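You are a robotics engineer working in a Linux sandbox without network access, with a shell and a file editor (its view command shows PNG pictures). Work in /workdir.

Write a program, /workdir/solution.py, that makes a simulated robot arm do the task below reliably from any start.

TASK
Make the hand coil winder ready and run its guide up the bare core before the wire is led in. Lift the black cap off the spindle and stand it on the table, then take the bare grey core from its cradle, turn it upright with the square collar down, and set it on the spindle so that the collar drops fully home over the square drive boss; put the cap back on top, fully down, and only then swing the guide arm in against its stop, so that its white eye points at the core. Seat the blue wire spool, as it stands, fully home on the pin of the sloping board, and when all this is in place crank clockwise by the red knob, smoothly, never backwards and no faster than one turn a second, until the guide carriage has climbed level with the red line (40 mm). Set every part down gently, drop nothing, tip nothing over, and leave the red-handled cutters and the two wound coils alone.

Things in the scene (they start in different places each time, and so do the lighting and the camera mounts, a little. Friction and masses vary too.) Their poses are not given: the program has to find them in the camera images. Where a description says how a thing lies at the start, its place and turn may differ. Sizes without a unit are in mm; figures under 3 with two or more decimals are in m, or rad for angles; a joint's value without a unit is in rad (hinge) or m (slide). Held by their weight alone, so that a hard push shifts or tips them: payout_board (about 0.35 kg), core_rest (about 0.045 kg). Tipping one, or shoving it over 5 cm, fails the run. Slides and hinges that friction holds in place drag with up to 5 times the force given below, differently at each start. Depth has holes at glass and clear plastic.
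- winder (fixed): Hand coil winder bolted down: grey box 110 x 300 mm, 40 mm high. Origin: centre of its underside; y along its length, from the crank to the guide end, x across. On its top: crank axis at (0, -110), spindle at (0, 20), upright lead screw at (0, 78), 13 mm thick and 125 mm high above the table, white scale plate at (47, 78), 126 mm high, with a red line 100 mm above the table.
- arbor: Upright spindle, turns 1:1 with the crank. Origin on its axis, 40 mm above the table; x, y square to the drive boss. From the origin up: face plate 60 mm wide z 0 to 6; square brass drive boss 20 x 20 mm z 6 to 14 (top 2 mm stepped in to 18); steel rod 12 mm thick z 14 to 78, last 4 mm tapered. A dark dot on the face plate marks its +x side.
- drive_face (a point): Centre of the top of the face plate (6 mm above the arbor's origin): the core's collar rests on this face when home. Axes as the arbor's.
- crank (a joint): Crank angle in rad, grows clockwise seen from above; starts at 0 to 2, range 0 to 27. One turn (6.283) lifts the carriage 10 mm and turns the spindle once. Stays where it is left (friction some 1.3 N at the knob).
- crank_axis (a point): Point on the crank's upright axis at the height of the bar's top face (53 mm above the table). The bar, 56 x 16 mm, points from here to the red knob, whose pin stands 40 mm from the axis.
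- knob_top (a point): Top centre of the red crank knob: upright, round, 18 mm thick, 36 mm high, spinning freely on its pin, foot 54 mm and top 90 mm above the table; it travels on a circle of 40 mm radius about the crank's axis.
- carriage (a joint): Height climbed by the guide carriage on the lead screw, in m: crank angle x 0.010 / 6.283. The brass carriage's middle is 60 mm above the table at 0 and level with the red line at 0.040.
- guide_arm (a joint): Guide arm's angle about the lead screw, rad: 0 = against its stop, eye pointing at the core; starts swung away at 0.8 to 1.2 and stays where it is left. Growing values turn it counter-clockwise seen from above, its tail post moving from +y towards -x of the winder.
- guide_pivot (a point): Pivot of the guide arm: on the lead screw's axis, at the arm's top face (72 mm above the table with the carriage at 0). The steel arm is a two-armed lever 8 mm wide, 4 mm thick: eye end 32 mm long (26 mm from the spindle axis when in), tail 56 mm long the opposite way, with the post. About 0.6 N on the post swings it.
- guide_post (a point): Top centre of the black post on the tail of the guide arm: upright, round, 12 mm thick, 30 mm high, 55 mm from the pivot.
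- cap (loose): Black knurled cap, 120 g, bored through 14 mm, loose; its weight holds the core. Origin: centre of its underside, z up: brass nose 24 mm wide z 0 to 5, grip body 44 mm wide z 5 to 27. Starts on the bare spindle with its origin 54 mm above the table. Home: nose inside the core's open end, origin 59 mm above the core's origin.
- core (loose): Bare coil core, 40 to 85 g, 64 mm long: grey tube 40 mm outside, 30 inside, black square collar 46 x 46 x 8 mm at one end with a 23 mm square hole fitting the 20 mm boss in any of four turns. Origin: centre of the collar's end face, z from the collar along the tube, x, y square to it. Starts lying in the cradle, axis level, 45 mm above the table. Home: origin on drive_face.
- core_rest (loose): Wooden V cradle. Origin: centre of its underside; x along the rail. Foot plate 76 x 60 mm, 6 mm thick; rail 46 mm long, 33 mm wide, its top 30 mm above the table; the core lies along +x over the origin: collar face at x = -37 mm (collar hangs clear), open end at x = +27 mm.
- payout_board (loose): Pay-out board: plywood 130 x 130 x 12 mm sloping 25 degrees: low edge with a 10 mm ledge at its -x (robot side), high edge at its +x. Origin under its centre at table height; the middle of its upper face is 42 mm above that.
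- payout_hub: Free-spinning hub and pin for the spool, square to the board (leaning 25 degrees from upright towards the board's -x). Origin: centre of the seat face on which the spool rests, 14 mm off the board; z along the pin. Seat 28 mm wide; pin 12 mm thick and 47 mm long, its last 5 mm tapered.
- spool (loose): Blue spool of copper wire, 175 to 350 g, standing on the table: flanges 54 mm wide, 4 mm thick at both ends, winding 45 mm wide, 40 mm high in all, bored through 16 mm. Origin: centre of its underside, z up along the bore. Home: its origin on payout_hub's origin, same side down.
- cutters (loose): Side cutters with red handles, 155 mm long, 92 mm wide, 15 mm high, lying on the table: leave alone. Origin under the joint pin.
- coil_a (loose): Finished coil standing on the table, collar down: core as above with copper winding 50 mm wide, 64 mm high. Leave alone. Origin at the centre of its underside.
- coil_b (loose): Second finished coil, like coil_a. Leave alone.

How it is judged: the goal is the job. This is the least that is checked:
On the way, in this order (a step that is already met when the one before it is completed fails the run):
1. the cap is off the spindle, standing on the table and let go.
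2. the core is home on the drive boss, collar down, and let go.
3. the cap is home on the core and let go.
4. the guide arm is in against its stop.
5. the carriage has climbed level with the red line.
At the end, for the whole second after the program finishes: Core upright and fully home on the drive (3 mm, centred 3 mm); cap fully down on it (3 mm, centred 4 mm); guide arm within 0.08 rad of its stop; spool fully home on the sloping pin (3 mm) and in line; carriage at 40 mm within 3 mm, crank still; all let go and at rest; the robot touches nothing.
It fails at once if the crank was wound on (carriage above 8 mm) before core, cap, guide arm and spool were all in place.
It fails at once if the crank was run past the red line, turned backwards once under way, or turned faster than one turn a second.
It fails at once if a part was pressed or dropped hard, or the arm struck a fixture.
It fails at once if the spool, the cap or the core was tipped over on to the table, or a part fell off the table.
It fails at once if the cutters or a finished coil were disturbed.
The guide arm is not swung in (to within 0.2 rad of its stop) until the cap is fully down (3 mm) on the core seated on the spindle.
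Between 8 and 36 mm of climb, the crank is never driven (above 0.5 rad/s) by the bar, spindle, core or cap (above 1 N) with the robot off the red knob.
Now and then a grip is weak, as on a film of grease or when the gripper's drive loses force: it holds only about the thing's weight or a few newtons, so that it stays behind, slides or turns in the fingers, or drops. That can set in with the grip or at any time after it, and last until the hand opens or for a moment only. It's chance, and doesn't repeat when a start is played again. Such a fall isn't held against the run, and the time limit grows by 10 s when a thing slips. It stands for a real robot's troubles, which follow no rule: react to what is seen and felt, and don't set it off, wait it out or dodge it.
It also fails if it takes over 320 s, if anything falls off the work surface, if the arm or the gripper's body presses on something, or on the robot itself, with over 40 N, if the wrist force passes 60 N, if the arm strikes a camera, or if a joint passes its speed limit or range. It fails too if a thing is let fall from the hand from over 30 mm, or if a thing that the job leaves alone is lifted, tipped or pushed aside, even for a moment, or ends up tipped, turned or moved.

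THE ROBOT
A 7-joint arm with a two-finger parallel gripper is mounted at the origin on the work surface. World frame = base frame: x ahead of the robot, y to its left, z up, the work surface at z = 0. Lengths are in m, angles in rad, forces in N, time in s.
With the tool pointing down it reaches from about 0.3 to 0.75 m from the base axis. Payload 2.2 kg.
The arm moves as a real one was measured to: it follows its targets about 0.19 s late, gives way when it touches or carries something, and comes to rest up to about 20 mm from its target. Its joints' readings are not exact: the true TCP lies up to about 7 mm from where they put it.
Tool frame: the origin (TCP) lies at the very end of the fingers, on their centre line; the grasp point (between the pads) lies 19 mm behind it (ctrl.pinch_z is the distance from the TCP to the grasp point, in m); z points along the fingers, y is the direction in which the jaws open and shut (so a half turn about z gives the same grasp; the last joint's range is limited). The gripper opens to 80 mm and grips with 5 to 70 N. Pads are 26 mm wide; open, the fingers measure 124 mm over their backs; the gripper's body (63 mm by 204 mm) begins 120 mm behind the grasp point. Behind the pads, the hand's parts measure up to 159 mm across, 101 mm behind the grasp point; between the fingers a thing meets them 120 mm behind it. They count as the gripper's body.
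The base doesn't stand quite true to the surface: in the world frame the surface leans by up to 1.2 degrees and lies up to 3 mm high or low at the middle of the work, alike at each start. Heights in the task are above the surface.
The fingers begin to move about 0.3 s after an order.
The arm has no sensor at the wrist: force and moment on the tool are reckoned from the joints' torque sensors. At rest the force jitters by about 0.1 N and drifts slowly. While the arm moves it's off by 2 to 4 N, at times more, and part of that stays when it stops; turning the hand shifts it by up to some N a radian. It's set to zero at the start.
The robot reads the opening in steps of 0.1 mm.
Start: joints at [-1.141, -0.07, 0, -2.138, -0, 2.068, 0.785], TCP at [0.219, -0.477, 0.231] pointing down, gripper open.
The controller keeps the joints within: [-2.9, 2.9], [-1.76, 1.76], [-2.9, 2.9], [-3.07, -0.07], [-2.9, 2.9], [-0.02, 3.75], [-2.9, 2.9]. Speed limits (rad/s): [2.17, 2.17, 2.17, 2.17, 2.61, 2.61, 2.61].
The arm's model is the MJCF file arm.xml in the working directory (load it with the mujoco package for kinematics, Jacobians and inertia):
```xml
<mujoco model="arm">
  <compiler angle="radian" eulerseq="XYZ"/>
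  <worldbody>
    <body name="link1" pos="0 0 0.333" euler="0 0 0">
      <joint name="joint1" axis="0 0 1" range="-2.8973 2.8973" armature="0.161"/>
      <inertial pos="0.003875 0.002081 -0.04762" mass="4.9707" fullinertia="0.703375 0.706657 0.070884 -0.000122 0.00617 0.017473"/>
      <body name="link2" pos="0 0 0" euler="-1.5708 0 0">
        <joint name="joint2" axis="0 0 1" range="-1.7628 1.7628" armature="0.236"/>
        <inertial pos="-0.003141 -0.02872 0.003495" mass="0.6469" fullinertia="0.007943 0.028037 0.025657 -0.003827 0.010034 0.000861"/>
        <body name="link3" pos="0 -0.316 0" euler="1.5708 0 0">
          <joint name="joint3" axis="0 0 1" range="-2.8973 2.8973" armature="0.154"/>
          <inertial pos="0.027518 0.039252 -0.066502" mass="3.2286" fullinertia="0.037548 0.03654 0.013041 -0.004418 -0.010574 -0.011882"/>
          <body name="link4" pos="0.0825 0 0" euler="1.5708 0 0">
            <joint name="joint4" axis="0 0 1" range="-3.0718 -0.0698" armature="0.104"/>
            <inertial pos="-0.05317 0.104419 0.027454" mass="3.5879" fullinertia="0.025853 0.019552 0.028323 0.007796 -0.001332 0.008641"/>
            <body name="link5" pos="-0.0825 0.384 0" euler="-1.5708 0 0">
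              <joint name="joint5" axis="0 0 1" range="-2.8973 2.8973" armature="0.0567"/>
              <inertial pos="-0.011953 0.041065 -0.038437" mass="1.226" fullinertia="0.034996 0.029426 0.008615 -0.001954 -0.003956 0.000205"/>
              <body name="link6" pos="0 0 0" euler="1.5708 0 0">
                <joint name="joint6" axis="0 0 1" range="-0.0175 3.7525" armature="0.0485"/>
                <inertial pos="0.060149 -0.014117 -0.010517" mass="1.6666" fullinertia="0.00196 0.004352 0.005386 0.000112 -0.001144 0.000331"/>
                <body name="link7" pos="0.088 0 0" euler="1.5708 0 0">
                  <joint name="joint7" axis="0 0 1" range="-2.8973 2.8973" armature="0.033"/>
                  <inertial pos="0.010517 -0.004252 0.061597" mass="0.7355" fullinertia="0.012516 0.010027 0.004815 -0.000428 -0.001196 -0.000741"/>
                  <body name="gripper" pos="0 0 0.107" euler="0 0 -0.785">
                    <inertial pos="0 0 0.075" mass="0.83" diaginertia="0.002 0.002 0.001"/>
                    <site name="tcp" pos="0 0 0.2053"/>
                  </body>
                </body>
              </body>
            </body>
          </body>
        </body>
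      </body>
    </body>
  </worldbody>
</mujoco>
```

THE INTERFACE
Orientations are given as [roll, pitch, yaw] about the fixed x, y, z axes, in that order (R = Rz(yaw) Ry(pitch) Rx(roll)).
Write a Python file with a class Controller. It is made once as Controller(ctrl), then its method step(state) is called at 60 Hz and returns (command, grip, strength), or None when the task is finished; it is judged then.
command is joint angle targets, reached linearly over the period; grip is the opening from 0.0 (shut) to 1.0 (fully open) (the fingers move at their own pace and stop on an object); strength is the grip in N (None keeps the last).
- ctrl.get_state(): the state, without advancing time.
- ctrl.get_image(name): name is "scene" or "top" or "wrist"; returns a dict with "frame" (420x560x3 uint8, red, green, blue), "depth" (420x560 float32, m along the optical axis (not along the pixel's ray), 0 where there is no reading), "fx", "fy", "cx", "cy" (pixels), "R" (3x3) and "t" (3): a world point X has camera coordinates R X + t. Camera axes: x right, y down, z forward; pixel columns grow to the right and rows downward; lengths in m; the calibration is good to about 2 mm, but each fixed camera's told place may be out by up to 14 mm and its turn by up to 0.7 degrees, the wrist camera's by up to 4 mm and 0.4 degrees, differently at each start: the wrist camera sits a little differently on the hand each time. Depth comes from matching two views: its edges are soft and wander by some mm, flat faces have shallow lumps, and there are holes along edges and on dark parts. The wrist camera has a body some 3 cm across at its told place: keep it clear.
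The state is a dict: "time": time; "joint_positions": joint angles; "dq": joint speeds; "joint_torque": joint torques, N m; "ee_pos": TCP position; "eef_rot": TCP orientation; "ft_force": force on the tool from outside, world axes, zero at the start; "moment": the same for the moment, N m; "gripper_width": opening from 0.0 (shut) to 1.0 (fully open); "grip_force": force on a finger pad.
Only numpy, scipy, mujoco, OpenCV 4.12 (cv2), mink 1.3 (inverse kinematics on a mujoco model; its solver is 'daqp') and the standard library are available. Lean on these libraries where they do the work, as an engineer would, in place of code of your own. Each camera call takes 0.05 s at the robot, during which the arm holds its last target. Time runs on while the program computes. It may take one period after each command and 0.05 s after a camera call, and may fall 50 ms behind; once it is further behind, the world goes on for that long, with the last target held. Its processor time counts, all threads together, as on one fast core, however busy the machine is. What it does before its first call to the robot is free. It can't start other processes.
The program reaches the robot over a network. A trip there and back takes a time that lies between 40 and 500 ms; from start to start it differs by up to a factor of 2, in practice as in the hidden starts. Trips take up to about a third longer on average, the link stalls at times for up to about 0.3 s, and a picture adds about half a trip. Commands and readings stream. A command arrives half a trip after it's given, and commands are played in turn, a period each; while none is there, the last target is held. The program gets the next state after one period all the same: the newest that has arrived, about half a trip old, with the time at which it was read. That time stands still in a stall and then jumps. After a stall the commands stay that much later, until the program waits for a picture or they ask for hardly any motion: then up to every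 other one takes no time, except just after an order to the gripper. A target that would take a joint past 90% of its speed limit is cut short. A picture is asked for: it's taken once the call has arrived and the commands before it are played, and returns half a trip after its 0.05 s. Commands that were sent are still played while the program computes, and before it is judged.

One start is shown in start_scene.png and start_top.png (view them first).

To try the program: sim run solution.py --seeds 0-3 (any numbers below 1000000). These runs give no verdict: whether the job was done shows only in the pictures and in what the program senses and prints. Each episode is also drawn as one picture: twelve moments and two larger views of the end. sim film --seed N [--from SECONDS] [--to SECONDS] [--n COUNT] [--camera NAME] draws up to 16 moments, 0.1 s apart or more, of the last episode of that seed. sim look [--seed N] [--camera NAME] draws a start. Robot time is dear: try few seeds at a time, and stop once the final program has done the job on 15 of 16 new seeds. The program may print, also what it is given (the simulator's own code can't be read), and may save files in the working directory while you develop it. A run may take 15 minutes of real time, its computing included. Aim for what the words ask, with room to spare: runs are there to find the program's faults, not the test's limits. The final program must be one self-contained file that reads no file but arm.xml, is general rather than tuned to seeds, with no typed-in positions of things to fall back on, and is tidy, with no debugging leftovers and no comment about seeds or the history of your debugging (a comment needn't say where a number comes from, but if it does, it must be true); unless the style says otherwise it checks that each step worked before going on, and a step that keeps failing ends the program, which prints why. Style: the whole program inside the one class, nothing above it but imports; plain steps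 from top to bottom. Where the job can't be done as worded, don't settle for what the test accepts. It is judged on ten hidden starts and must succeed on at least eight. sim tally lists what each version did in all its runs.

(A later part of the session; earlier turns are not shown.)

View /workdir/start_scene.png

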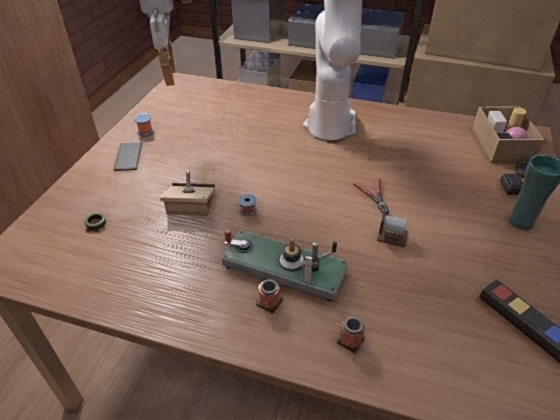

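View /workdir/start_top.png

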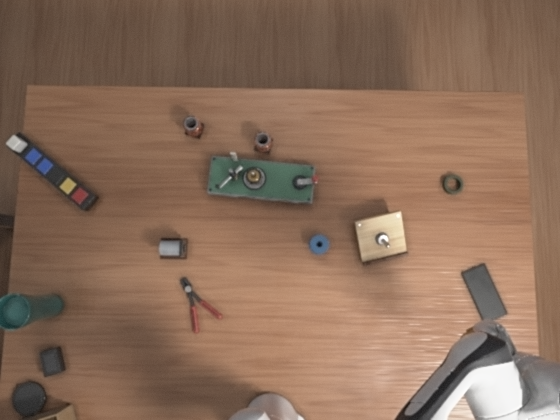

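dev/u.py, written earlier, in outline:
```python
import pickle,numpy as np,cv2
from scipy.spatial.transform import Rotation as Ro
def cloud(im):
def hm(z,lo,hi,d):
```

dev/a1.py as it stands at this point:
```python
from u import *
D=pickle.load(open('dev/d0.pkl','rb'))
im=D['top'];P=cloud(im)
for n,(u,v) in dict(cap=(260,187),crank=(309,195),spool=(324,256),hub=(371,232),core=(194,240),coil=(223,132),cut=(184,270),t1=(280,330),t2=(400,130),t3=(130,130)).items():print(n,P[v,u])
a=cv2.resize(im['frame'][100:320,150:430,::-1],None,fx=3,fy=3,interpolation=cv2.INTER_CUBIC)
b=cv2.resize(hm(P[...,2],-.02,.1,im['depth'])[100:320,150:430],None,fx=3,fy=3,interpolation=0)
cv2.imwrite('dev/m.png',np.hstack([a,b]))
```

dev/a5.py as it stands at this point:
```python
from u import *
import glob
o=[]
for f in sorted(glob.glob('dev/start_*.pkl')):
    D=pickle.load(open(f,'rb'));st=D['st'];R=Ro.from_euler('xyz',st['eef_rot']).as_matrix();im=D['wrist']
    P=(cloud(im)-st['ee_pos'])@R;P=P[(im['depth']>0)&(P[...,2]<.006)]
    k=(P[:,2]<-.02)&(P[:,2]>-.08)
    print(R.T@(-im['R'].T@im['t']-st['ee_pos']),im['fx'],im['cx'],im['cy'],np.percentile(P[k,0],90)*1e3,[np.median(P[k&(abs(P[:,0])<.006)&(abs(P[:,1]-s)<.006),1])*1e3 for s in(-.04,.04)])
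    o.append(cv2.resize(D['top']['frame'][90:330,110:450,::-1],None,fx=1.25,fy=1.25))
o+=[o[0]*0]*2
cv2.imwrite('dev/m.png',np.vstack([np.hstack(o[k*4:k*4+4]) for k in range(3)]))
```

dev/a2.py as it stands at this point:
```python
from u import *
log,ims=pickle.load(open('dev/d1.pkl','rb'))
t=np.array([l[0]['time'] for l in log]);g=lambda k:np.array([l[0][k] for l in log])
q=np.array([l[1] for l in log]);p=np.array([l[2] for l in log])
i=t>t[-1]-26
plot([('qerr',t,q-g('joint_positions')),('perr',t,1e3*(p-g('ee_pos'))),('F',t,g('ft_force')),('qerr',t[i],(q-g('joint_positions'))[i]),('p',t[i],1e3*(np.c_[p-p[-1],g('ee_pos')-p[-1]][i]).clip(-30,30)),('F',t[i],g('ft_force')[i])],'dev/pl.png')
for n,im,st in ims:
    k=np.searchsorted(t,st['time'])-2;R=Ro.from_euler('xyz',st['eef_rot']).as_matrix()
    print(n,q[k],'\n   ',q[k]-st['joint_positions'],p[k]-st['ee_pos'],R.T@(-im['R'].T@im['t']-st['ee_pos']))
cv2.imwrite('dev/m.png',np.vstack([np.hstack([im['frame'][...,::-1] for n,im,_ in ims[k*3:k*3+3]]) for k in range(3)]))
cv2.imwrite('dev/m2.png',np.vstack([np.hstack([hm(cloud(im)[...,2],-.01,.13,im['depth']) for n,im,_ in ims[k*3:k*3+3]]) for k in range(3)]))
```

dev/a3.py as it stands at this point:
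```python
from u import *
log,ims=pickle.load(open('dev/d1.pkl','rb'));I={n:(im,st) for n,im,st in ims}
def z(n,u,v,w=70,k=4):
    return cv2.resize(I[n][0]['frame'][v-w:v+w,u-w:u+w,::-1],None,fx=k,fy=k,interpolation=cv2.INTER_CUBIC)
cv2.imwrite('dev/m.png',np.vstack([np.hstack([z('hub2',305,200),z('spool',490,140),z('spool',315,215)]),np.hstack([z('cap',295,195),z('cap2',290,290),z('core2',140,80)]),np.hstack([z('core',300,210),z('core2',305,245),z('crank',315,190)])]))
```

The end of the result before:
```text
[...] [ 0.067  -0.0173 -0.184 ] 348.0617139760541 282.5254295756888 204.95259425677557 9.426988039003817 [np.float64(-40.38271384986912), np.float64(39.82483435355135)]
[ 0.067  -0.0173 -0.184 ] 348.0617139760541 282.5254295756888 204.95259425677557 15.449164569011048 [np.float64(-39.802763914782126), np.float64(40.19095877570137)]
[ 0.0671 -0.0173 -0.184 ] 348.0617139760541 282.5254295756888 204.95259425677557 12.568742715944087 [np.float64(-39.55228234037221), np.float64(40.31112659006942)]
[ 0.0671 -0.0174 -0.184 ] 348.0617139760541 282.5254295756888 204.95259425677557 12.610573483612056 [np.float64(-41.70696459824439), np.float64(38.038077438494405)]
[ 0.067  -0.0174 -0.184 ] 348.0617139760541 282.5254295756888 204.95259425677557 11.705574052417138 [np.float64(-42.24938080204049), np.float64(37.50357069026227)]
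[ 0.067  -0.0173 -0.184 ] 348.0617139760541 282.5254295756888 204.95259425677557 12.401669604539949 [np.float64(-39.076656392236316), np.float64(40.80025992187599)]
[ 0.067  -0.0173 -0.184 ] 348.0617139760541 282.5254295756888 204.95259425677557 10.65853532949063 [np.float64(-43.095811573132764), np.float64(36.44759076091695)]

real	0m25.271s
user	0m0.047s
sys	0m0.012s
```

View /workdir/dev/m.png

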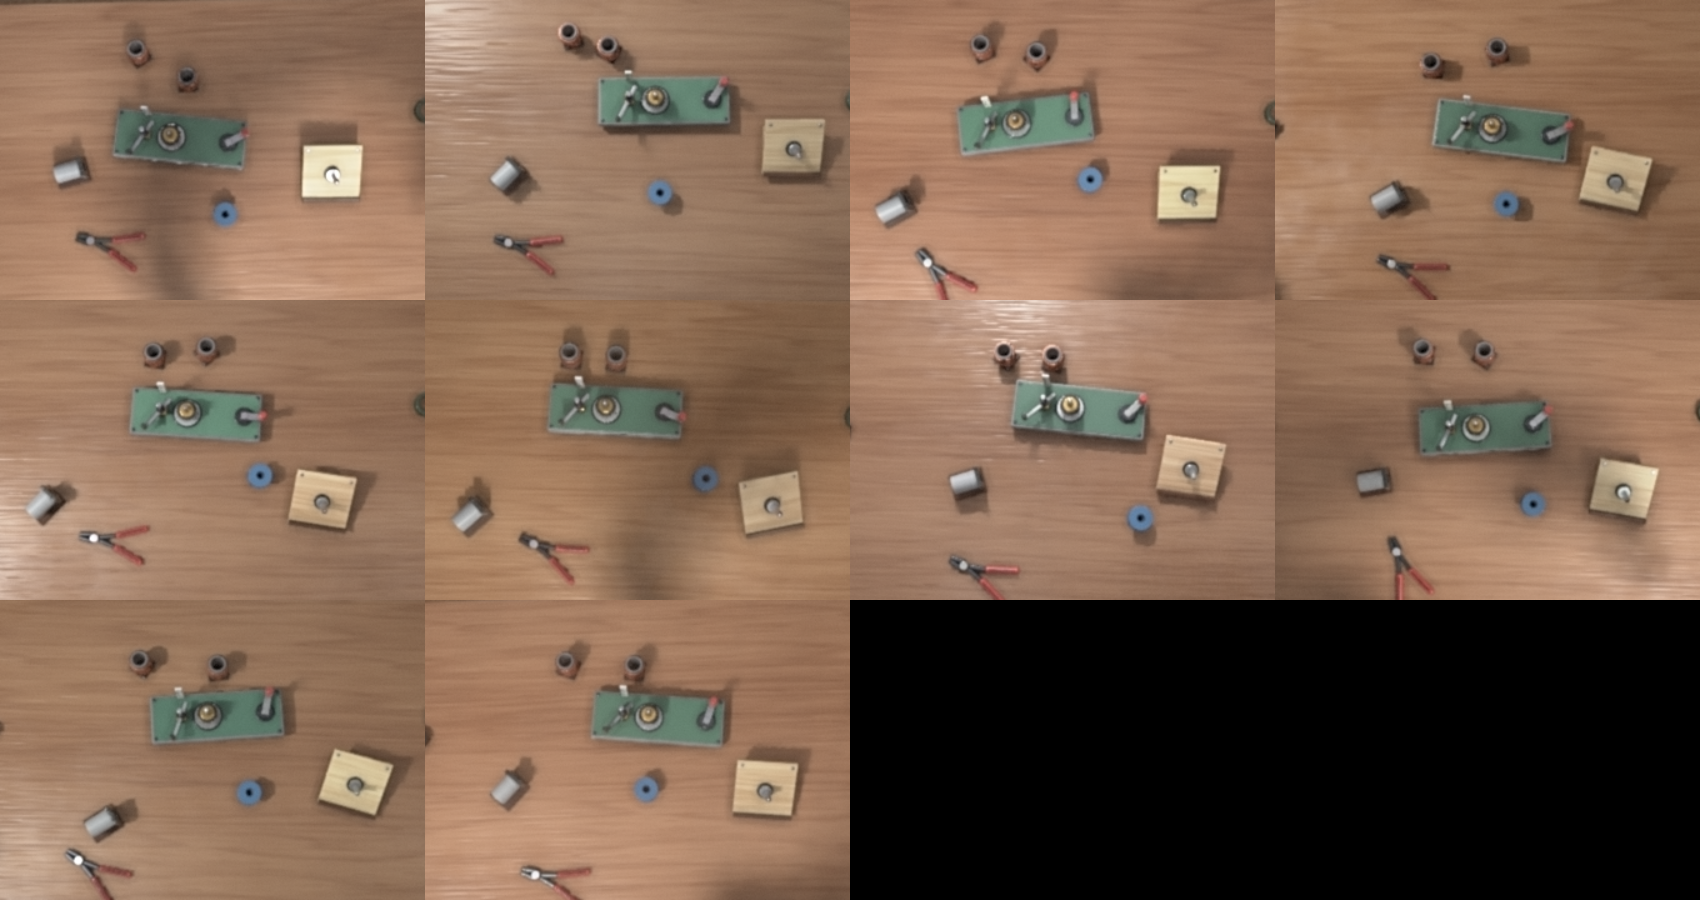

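```bash
cd /workdir; cat > dev/vis.py <<'E'
from types import SimpleNamespace
import cv2, numpy as np
from scipy import ndimage
from scipy.optimize import least_squares
from scipy.spatial.transform import Rotation
class V:
    UP = np.array([0.0, 0.0, 1.0])
    CAP = np.array([(0, 0, 0, 5, 24, 0, 14), (0, 0, 5, 27, 44, 0, 14), (0, 0, 26, 27, 32, 0, 14)]) / 1000
    CORE = np.array([(0, 0, 0, 8, 46, 46, 23), (0, 0, 8, 64, 40, 0, 30)]) / 1000
    SPOOL = np.array([(0, 0, 0, 4, 54, 0, 16), (0, 0, 4, 36, 45, 0, 16), (0, 0, 36, 40, 54, 0, 16)]) / 1000
    WINDER = np.array([(0, 0, 0, 40, 110, 300, 0), (0, 20, 40, 46, 60, 0, 0), (0, 20, 46, 114, 12, 0, 0), (0, 78, 40, 125, 13, 0, 0)]) / 1000
    ARBOR = np.array([(0, 0, -6, 0, 60, 0, 0), (0, 0, 0, 6, 20, 20, 0), (0, 0, 6, 8, 18, 18, 0), (0, 0, 8, 68, 12, 0, 0), (0, 0, 68, 72, 7, 0, 0)]) / 1000
    CRANK = np.array([(20, 0, 47, 53, 56, 16, 0), (40, 0, 54, 90, 18, 0, 0)]) / 1000
    GUIDE = np.array([(0, 12, -4, 0, 8, 88, 0), (0, 55, 0, 30, 12, 0, 0)]) / 1000
    BOARD = np.array([(0, 0, -26, -14, 130, 130, 0)]) / 1000
    HUB = np.array([(0, 0, -8, 0, 28, 0, 0), (0, 0, 0, 42, 12, 0, 0), (0, 0, 42, 47, 7, 0, 0)]) / 1000
    @staticmethod
    def pose(position=(0, 0, 0), turn=(0, 0, 0)):
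        T = np.eye(4)
        T[:3, :3] = Rotation.from_rotvec(turn).as_matrix()
        T[:3, 3] = position
        return T
    @staticmethod
    def frame(origin, z, x):
        z = z / np.linalg.norm(z)
        y = np.cross(z, x); y /= np.linalg.norm(y)
        T = np.eye(4)
        T[:3] = np.column_stack([np.cross(y, z), y, z, origin])
        return T
    @staticmethod
    def local(T, points):
        return (points - T[:3, 3]) @ T[:3, :3]
    @staticmethod
    def world(T, points):
        return np.asarray(points) @ T[:3, :3].T + T[:3, 3]
    @staticmethod
    def plane(points, bands):
        near = points
        for band in bands:
            centre = near.mean(0)
            normal = np.linalg.eigh(np.cov(near.T))[1][:, 0]
            near = points[abs((points - centre) @ normal) < band]
        return centre, normal * np.sign(normal[2]), len(near) / len(points)
    @staticmethod
    def distance(solids, points):
        x, y, bottom, top, width, length, bore = solids.T[:, :, None]
        dx, dy, z = abs(points[:, 0] - x), abs(points[:, 1] - y), points[:, 2]
        radius = np.sqrt(dx * dx + dy * dy)
        side = np.where(length > 0, np.maximum(dx - width / 2, dy - length / 2), radius - width / 2)
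        hole = bore / 2 - np.where(length > 0, np.maximum(dx, dy), radius)
        side = np.where(bore > 0, np.maximum(side, hole), side)
        ends = np.maximum(bottom - z, z - top)
        return np.where((side > 0) & (ends > 0), np.sqrt(side * side + ends * ends), np.maximum(side, ends)).min(0)
    def outline(self, solids, eye):
        lines = []
        for x, y, bottom, top, width, length, bore in solids:
            for w, l in [(width, length)] + [(bore, bore * (length > 0))] * int(bore > 0):
                if l > 0:
                    ring = np.array([(-w, -l), (w, -l), (w, l), (-w, l), (-w, -l)]) / 2 + (x, y)
                    sides = ring[:4]
                else:
                    angle = np.linspace(0, 2 * np.pi, int(w * 1200) + 12)
                    ring = w / 2 * np.c_[np.cos(angle), np.sin(angle)] + (x, y)
                    graze = np.arccos(min(1, w / 2 / np.hypot(eye[0] - x, eye[1] - y)))
                    angle = np.arctan2(eye[1] - y, eye[0] - x) + np.array([-graze, graze])
                    sides = w / 2 * np.c_[np.cos(angle), np.sin(angle)] + (x, y)
                lines += [(*a, z, *b, z) for z in (bottom, top) for a, b in zip(ring, ring[1:])]
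                lines += [(*a, bottom, *a, top) for a in sides if w == width]
        start, end = np.hsplit(np.array(lines), 2)
        count = np.clip(np.linalg.norm(end - start, axis=1) / 0.0022, 1, 30).astype(int)
        share = np.concatenate([(np.arange(n) + 0.5) / n for n in count])
        along = np.repeat(end - start, count, 0)
        points = np.repeat(start, count, 0) + share[:, None] * along
        ray = (eye - points) / np.linalg.norm(eye - points, axis=1)[:, None]
        probes = points + ray * np.geomspace(0.001, 0.07, 14)[:, None, None]
        seen = self.distance(solids, probes.reshape(-1, 3)).reshape(14, -1).min(0) > -0.0003
        return points[seen], along[seen] / np.linalg.norm(along[seen], axis=1)[:, None]
    def project(self, view, points):
        p = self.local(view.camera, points)
        return p[:, :2] / p[:, 2:] * view.focal + view.centre, p[:, 2]
    def match_edges(self, view, solids, T, reach):
        points, along = self.outline(solids, self.local(T, view.camera[:3, 3]))
        pixel, depth = self.project(view, self.world(T, points))
        tangent = self.project(view, self.world(T, points + 0.001 * along))[0] - pixel
        tangent /= np.linalg.norm(tangent, axis=1)[:, None] + 1e-9
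        normal = tangent[:, ::-1] * (1, -1)
        front = ndimage.map_coordinates(view.front, pixel.T[::-1], order=0)
        seen = front > depth - 0.012 - reach * depth / view.focal[0]
        if not seen.any():
            return points[:0], pixel[:0], normal[:0], depth[:0], depth[:0]
        points, pixel, normal, tangent = points[seen], pixel[seen], normal[seen], tangent[seen]
        steps = np.arange(-reach - 0.5, reach + 0.6, 0.25)
        strip = (pixel[:, None] + steps[:, None] * normal[:, None]).astype(np.float32)
        colour = sum(cv2.remap(view.colour, strip + np.float32(k * tangent[:, None]), None, cv2.INTER_LINEAR) for k in (-1, 0, 1)) / 3
        contrast = np.linalg.norm(colour[:, 4:] - colour[:, :-4], axis=2)
        steps = steps[2:-2]
        peak = contrast == ndimage.maximum_filter1d(contrast, 5, axis=1)
        peak[:, [0, -1]] = False
        merit = peak * contrast / (contrast + 25) * np.exp(-(steps / reach) ** 2)
        best = merit.argmax(1)
        strength = (peak * contrast)[np.arange(len(best)), best]
        return points, pixel + steps[best, None] * normal, normal, steps[best], np.clip((strength - 4) / 12, 0, 1)
    def fit(self, view, solids, guess, slack, reaches=(8, 6, 4, 3, 2, 2), cloud=None):
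        cloud = view.things if cloud is None else cloud
        size = np.hypot(solids[:, 4], solids[:, 5]).max() / 2 + abs(solids[:, :4]).max()
        cloud = cloud[np.linalg.norm(cloud - guess[:3, 3], axis=1) < size + 0.03]
        cloud = cloud[self.distance(solids, self.local(guess, cloud)) < 0.002 * reaches[0]]
        cloud = cloud[::len(cloud) // 700 + 1]
        x, T = np.zeros(6), guess
        for reach in reaches:
            gap = self.distance(solids, self.local(T, cloud))
            depth_weight = np.clip(1 - (gap / (0.0015 * reach)) ** 2, 0, 1) / 0.0015
            points, pixel, normal, offset, strength = self.match_edges(view, solids, T, reach)
            edge_weight = strength / np.sqrt(1 + (2.5 * offset / reach) ** 2) * 2.5 / reach
            def misfit(x):
                T = guess @ self.pose(*np.split(x * slack, 2))
                edge = ((self.project(view, self.world(T, points))[0] - pixel) * normal).sum(1)
                return np.r_[edge * edge_weight, self.distance(solids, self.local(T, cloud)) * depth_weight, 3 * x]
            x = least_squares(misfit, x, max_nfev=3, diff_step=None, method='trf').x if 0 else least_squares(lambda d: misfit(x + d), np.zeros(6), max_nfev=3).x + x
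            T = guess @ self.pose(*np.split(x * slack, 2))
        self.dbg = (pixel, strength, offset)
        return T, np.sum(strength * (abs(offset) < 1.1)) / max(len(offset), 20)
    def digest(self, image, camera, tool=None, opening=0.08):
        depth = image["depth"]
        rows, cols = np.indices(depth.shape)
        rays = np.dstack([(cols - image["cx"]) / image["fx"], (rows - image["cy"]) / image["fy"], np.ones(depth.shape)])
        points = self.world(camera, rays * depth[..., None])
        filled = cv2.medianBlur(depth, 3)
        solid = (depth > 0) & (cv2.morphologyEx(filled, cv2.MORPH_GRADIENT, np.ones((3, 3))) < 0.025 * depth)
        hand = np.zeros_like(solid)
        if tool is not None:
            x, y, z = np.moveaxis(self.local(tool, points), 2, 0)
            hand = (abs(x) < 0.025) & (abs(y) > opening / 2 - 0.002) & (abs(y) < opening / 2 + 0.008 - z / 2) & (z < 0.003) | (z < -0.07)
        near = points[solid & ~hand & (abs(points[..., 2]) < 0.03)][::11]
        centre, up, _ = self.plane(near, (0.012, 0.006, 0.004, 0.003) if tool is not None else (.02, .012, .008))
        height = (points - centre) @ up
        return SimpleNamespace(camera=camera, tool=tool, focal=np.array([image["fx"], image["fy"]]), centre=np.array([image["cx"], image["cy"]]),
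            colour=image["frame"].astype(np.float32), hsv=cv2.cvtColor(cv2.blur(image["frame"], (3, 3)), cv2.COLOR_RGB2HSV), points=points, height=height, up=up, table=centre,
            front=np.where(filled > 0, filled, cv2.dilate(filled, np.ones((5, 5)))), raised=solid & ~hand & (height > 0.008), hand=points[solid & hand], things=points[solid & ~hand & (height > 0.004)])
E
cat > dev/t1.py <<'E'
from u import *
from vis import *
import time,glob
v=V()
def camT(im):
    T=np.eye(4);T[:3,:3]=im['R'].T;T[:3,3]=-im['R'].T@im['t'];return T
def toolT(st):
    T=np.eye(4);T[:3,:3]=Ro.from_euler('xyz',st['eef_rot']).as_matrix();T[:3,3]=st['ee_pos'];return T
def tile(view,sol,T,k=None,size=420):
    p,_=v.outline(sol,v.local(T,view.camera[:3,3]));px=v.project(view,v.world(T,p))[0]
    c=(px.max(0)+px.min(0))/2;k=size/((px.max(0)-px.min(0)).max()+24)
    M=np.array([[k,0,size/2-k*c[0]],[0,k,size/2-k*c[1]]]);im=cv2.warpAffine(view.colour[...,::-1].astype('u1'),M,(size,size),flags=cv2.INTER_CUBIC)
    for q in px@M[:,:2].T+M[:,2]:cv2.circle(im,tuple(np.round(q).astype(int).tolist()),1,(0,255,0),-1)
    return im
def sheet(o,fn='dev/m.png',n=4):
    o=o+[o[0]*0]*(-len(o)%n);cv2.imwrite(fn,np.vstack([np.hstack(o[i:i+n]) for i in range(0,len(o),n)]))
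if __name__=='__main__':
    FING=np.array([(0,41,-90,0,26,2,0),(0,-41,-90,0,26,2,0)])/1000
    o=[]
    for f in ['dev/d0.pkl']+sorted(glob.glob('dev/start_*.pkl')):
        D=pickle.load(open(f,'rb'));w=v.digest(D['wrist'],camT(D['wrist']),toolT(D['st']),.07)
        P=v.local(w.tool,w.hand);k=(P[:,2]<-.02)&(P[:,2]>-.08)
        x=np.percentile(P[k,0],80)-.013;y=np.mean([np.median(P[k&(abs(P[:,0]-x)<.006)&(abs(P[:,1]-s)<.007),1]) for s in(-.04,.04)])
        face=w.hand[k&(abs(P[:,0]-x)<.009)&(abs(abs(P[:,1]-y)-.04)<.003)]
        T,sc=v.fit(w,FING,w.tool@v.pose((x,y,0)),np.array([.002,.002,.005,.001,.001,.001]),(5,3,2,2),face)
        print(np.array([x,y])*1e3,v.local(w.tool,T[:3,3])*1e3,sc,w.up)
        if len(o)<4:o.append(tile(w,FING,T))
    sheet(o,'dev/m2.png')
    log,ims=pickle.load(open('dev/d1.pkl','rb'));W={n:v.digest(im,camT(im),toolT(st)) for n,im,st in ims};o=[]
    def run(n,sol,G,sl,name):
        t=time.process_time();T,sc=v.fit(W[n],sol,G,np.array(sl));w=W[n]
        print(n,name,T[:3,3]*1e3,T[:3,2],'h',round((T[:3,3]-w.table)@w.up*1e3,1),'yaw',round(np.arctan2(T[1,0],T[0,0]),3),round(sc,2),round(time.process_time()-t,3));o.append(tile(w,sol,T));return T
    def on(n,x,y,yaw,h=0):
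        w=W[n];p=np.array([x,y,0.]);p[2]-=(p-w.table)@w.up;return v.frame(p+h*w.up,w.up,[np.cos(yaw),np.sin(yaw),0])
    S=[.01,.01,.003,.005,.005,.1];F=[.01,.01,.01,.1,.1,.1]
    for n in W:print(n,W[n].up)
    for n in('cap','cap2','crank'):
        T=run(n,v.WINDER,on(n,.608,.018,-.16),S,'winder');run(n,v.CAP,T@v.pose((0,.02,.054)),S,'cap')
        if n=='cap2':run(n,v.GUIDE,T@v.pose((0,.078,.074),(0,0,1.)),[.001,.001,.005,.003,.003,.3],'guide')
        if n=='crank':run(n,v.CRANK,T@v.pose((0,-.11,0),(0,0,-1.)),[.002,.002,.002,.003,.003,.3],'crank')
    run('spool',v.SPOOL,on('spool',.425,-.14,0),F,'spool')
    for n in('core','core2'):
        w=W[n];p=w.things[np.linalg.norm(w.things-[.465,.22,.06],axis=1)<.04].mean(0);G=on(n,p[0],p[1]-.03,0,.045)@v.pose(turn=(-np.pi/2,0,0));run(n,v.CORE,G,[.01,.01,.01,.1,.1,.3],'core')
    for n in('hub','hub2'):
        w=W[n];p=w.things[np.linalg.norm(w.things-[.49,-.265,.045],axis=1)<.1];c,nn,_=v.plane(p,(.01,.005,.003));G=v.frame(c+.014*nn,nn,v.UP)
        T=run(n,np.vstack([v.BOARD,v.HUB]),G,F,'board');run(n,v.HUB,T,[.005,.005,.002,.003,.003,.01],'hub')
    sheet(o)
E
python dev/t1.py
```

View /workdir/dev/m.png

View /workdir/dev/m2.png

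```text
[-2.7037     nan] [nan nan nan] 0.0 [-0.0179  0.0287  0.9994]
numpy/_core/fromnumeric.py:3860: RuntimeWarning: Mean of empty slice.
  return _methods._mean(a, axis=axis, dtype=dtype,
numpy/_core/_methods.py:144: RuntimeWarning: invalid value encountered in scalar divide
  ret = ret.dtype.type(ret / rcount)
Traceback (most recent call last):
  File "/workdir/dev/t1.py", line 27, in <module>
    if len(o)<4:o.append(tile(w,FING,T))
                         ~~~~^^^^^^^^^^
  File "/workdir/dev/t1.py", line 11, in tile
    c=(px.max(0)+px.min(0))/2;k=size/((px.max(0)-px.min(0)).max()+24)
       ~~~~~~^^^
ValueError: zero-size array to reduction operation maximum which has no identity
```

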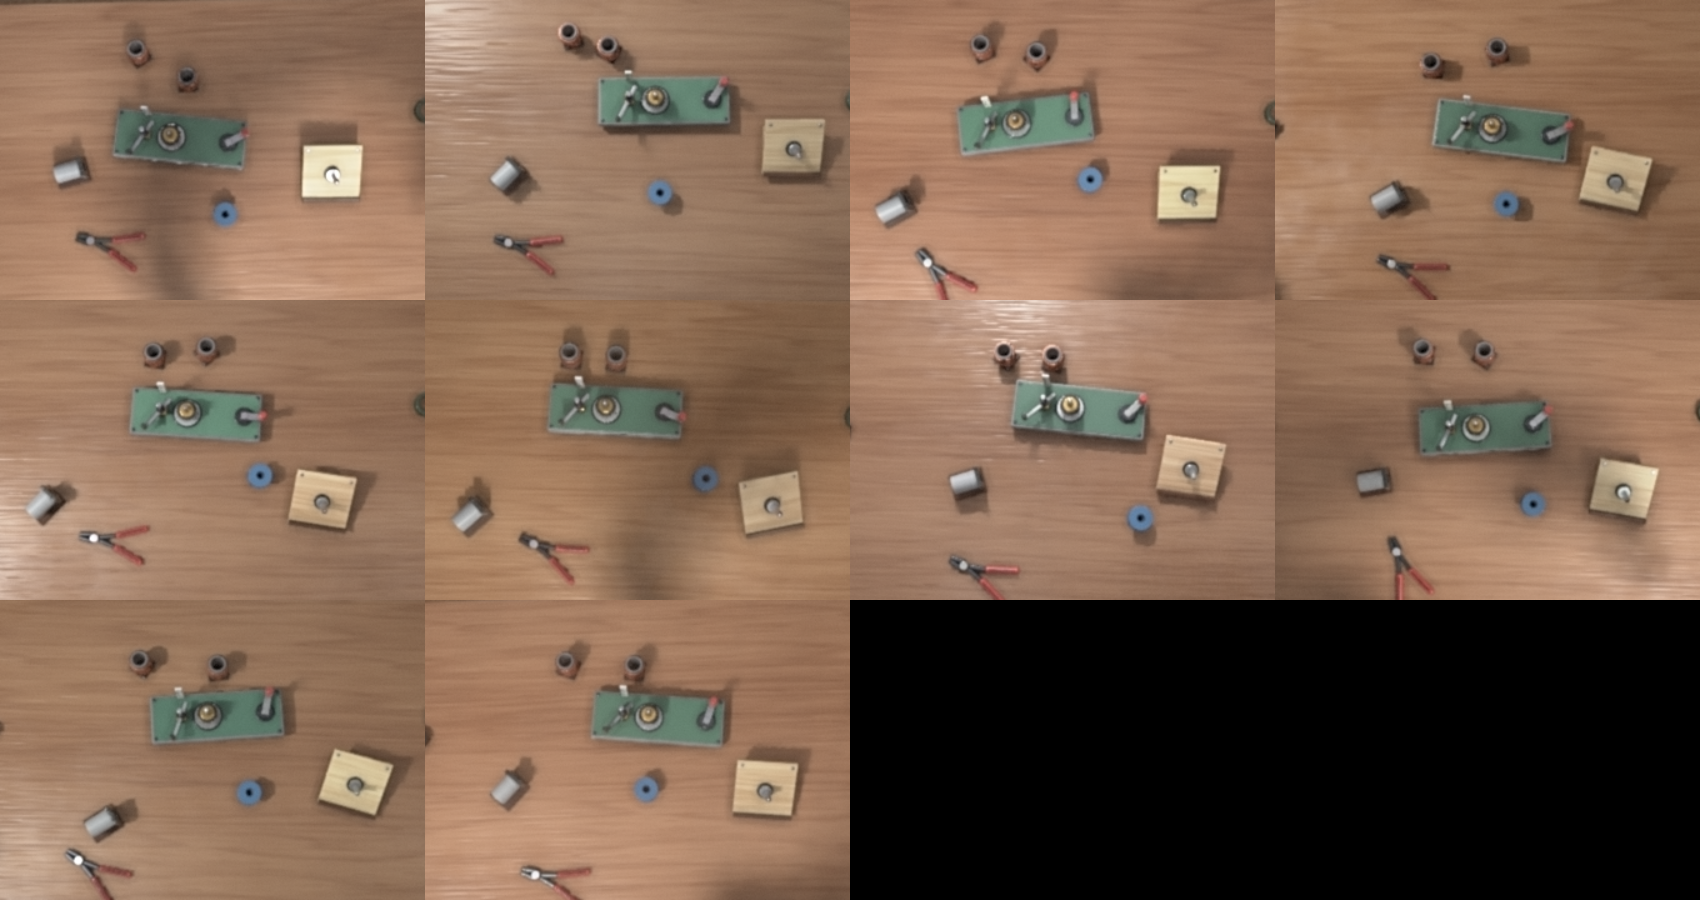

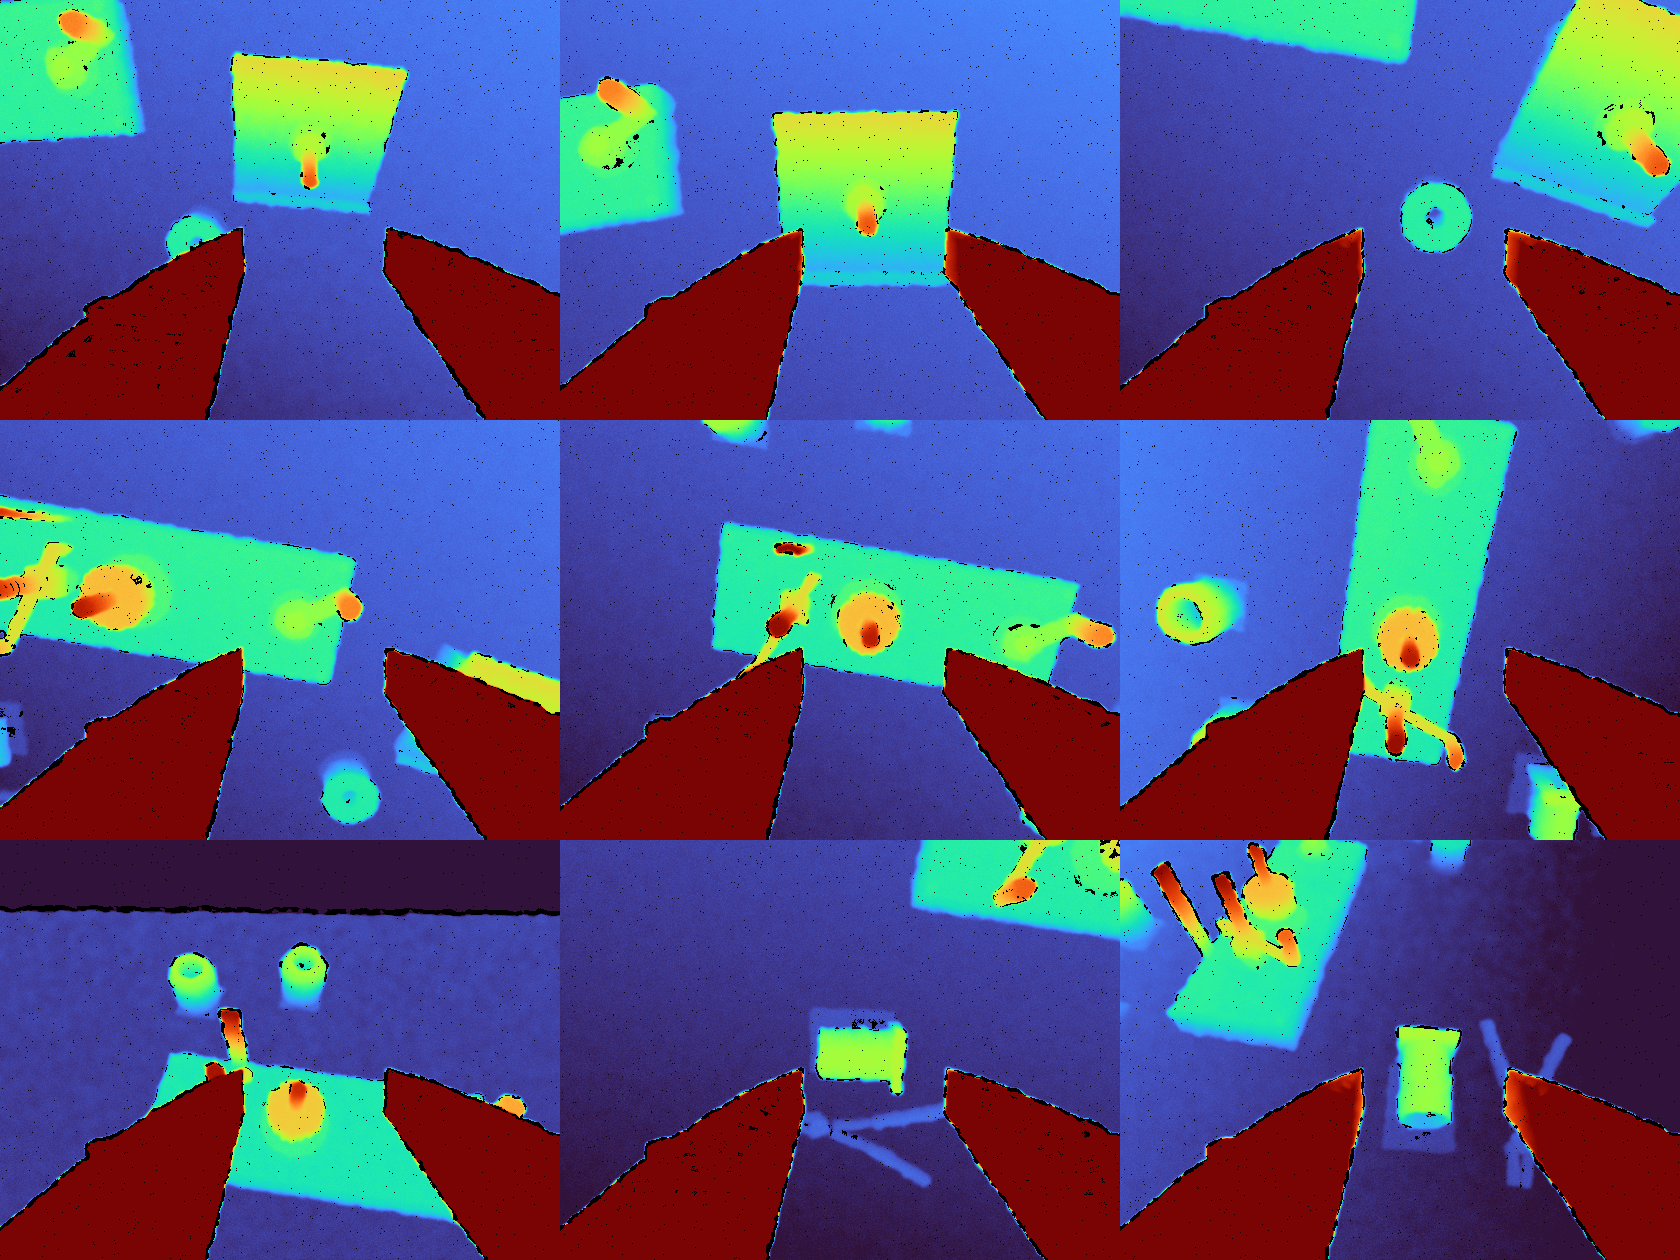

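```bash
cd /workdir; sed -i 's/hand=points\[solid \& hand\]/hand=points[(depth > 0) \& hand]/' dev/vis.py; python dev/t1.py
```

View /workdir/dev/m.png

```text
[-2.7925  0.4219] [-2.4409  0.4824  0.2076] 0.70795685 [-0.0179  0.0287  0.9994]
[ 0.3211 -0.7938] [ 0.6867 -0.6063  0.8972] 0.7199279 [-0.0138  0.0297  0.9995]
[-0.3107 -0.7059] [-0.199  -0.6597 -0.2717] 0.7509776 [-0.0154  0.0291  0.9995]
[-2.3074 -3.5171] [-1.8215 -3.4573  0.2046] 0.67256063 [-0.014   0.0299  0.9995]
[-3.8644 -0.2489] [-3.5333 -0.2116  0.4107] 0.70408666 [-0.0106  0.0336  0.9994]
[2.152  0.2121] [2.3829 0.2357 1.1385] 0.7032888 [-0.013   0.0327  0.9994]
[-0.7831  0.3828] [-0.5347  0.6232 -0.9046] 0.664691 [-0.0145  0.0293  0.9995]
[-0.7534 -1.8392] [-0.4819 -1.8378  0.5054] 0.7889615 [-0.0105  0.029   0.9995]
[-1.6066 -2.3746] [-1.3242 -2.2755  0.1421] 0.72724247 [-0.0098  0.0325  0.9994]
[-0.9422  0.8728] [-0.3161  0.8406 -0.6619] 0.6900245 [-0.014   0.0365  0.9992]
[-2.6873 -3.3314] [-2.4614 -3.2944  1.019 ] 0.6732701 [-0.0163  0.0307  0.9994]
hub [-0.0219  0.0219  0.9995]
hub2 [-0.0202  0.022   0.9996]
spool [-0.0224  0.019   0.9996]
crank [-0.0233  0.0178  0.9996]
cap [-0.0247  0.0143  0.9996]
cap2 [-0.0327  0.0173  0.9993]
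cap3 [-0.006   0.0008  1.    ]
core [-0.0238  0.0074  0.9997]
core2 [-0.0328  0.0113  0.9994]
free [-0.0249  0.014   0.9996]
cap winder [612.5171  20.7408   1.4508] [-0.0252  0.0143  0.9996] h -0.1 yaw -0.142 0.42 0.157
cap cap [618.4683  46.2497  55.472 ] [-0.0251  0.0137  0.9996] h 54.1 yaw -0.142 0.49 0.143
cap2 winder [611.8998  19.7008   1.6366] [-0.0336  0.0167  0.9993] h -0.0 yaw -0.124 0.39 0.152
cap2 cap [614.9617  42.1171  55.5548] [-0.0338  0.0164  0.9993] h 54.1 yaw -0.124 0.6 0.143
cap2 guide [622.291  100.4277  73.9057] [-0.0338  0.0167  0.9993] h 73.2 yaw 0.771 0.65 0.1
crank winder [611.7506  17.8009   1.5905] [-0.0234  0.0178  0.9996] h -0.1 yaw -0.151 0.38 0.161
crank cap [616.1517  40.6684  55.6545] [-0.0235  0.0178  0.9996] h 54.2 yaw -0.151 0.6 0.153
crank crank [595.8793 -84.415    3.1053] [-0.0236  0.0186  0.9995] h -0.1 yaw -1.009 0.62 0.1
spool spool [ 429.6464 -137.1447    1.5328] [-0.0297  0.016   0.9994] h -0.3 yaw 0.001 0.8 0.158
core core [468.1085 198.6677  41.1108] [ 0.037   0.9993 -0.0055] h 44.6 yaw -0.037 0.92 0.119
core2 core [471.3694 200.5213  39.0069] [ 0.026   0.9996 -0.0127] h 44.6 yaw -0.026 0.97 0.122
hub board [ 501.0814 -260.9673   63.2305] [-0.4189  0.1482  0.8958] h 57.7 yaw -0.298 0.57 0.14
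hub hub [ 504.3772 -261.3374   61.7818] [-0.4188  0.1481  0.8959] h 56.2 yaw -0.298 0.46 0.116
hub2 board [ 499.125  -261.415    63.4088] [-0.4228  0.1425  0.8949] h 57.7 yaw -0.295 0.5 0.14
hub2 hub [ 501.1163 -261.5185   61.5174] [-0.4226  0.1424  0.895 ] h 55.8 yaw -0.295 0.44 0.117
```

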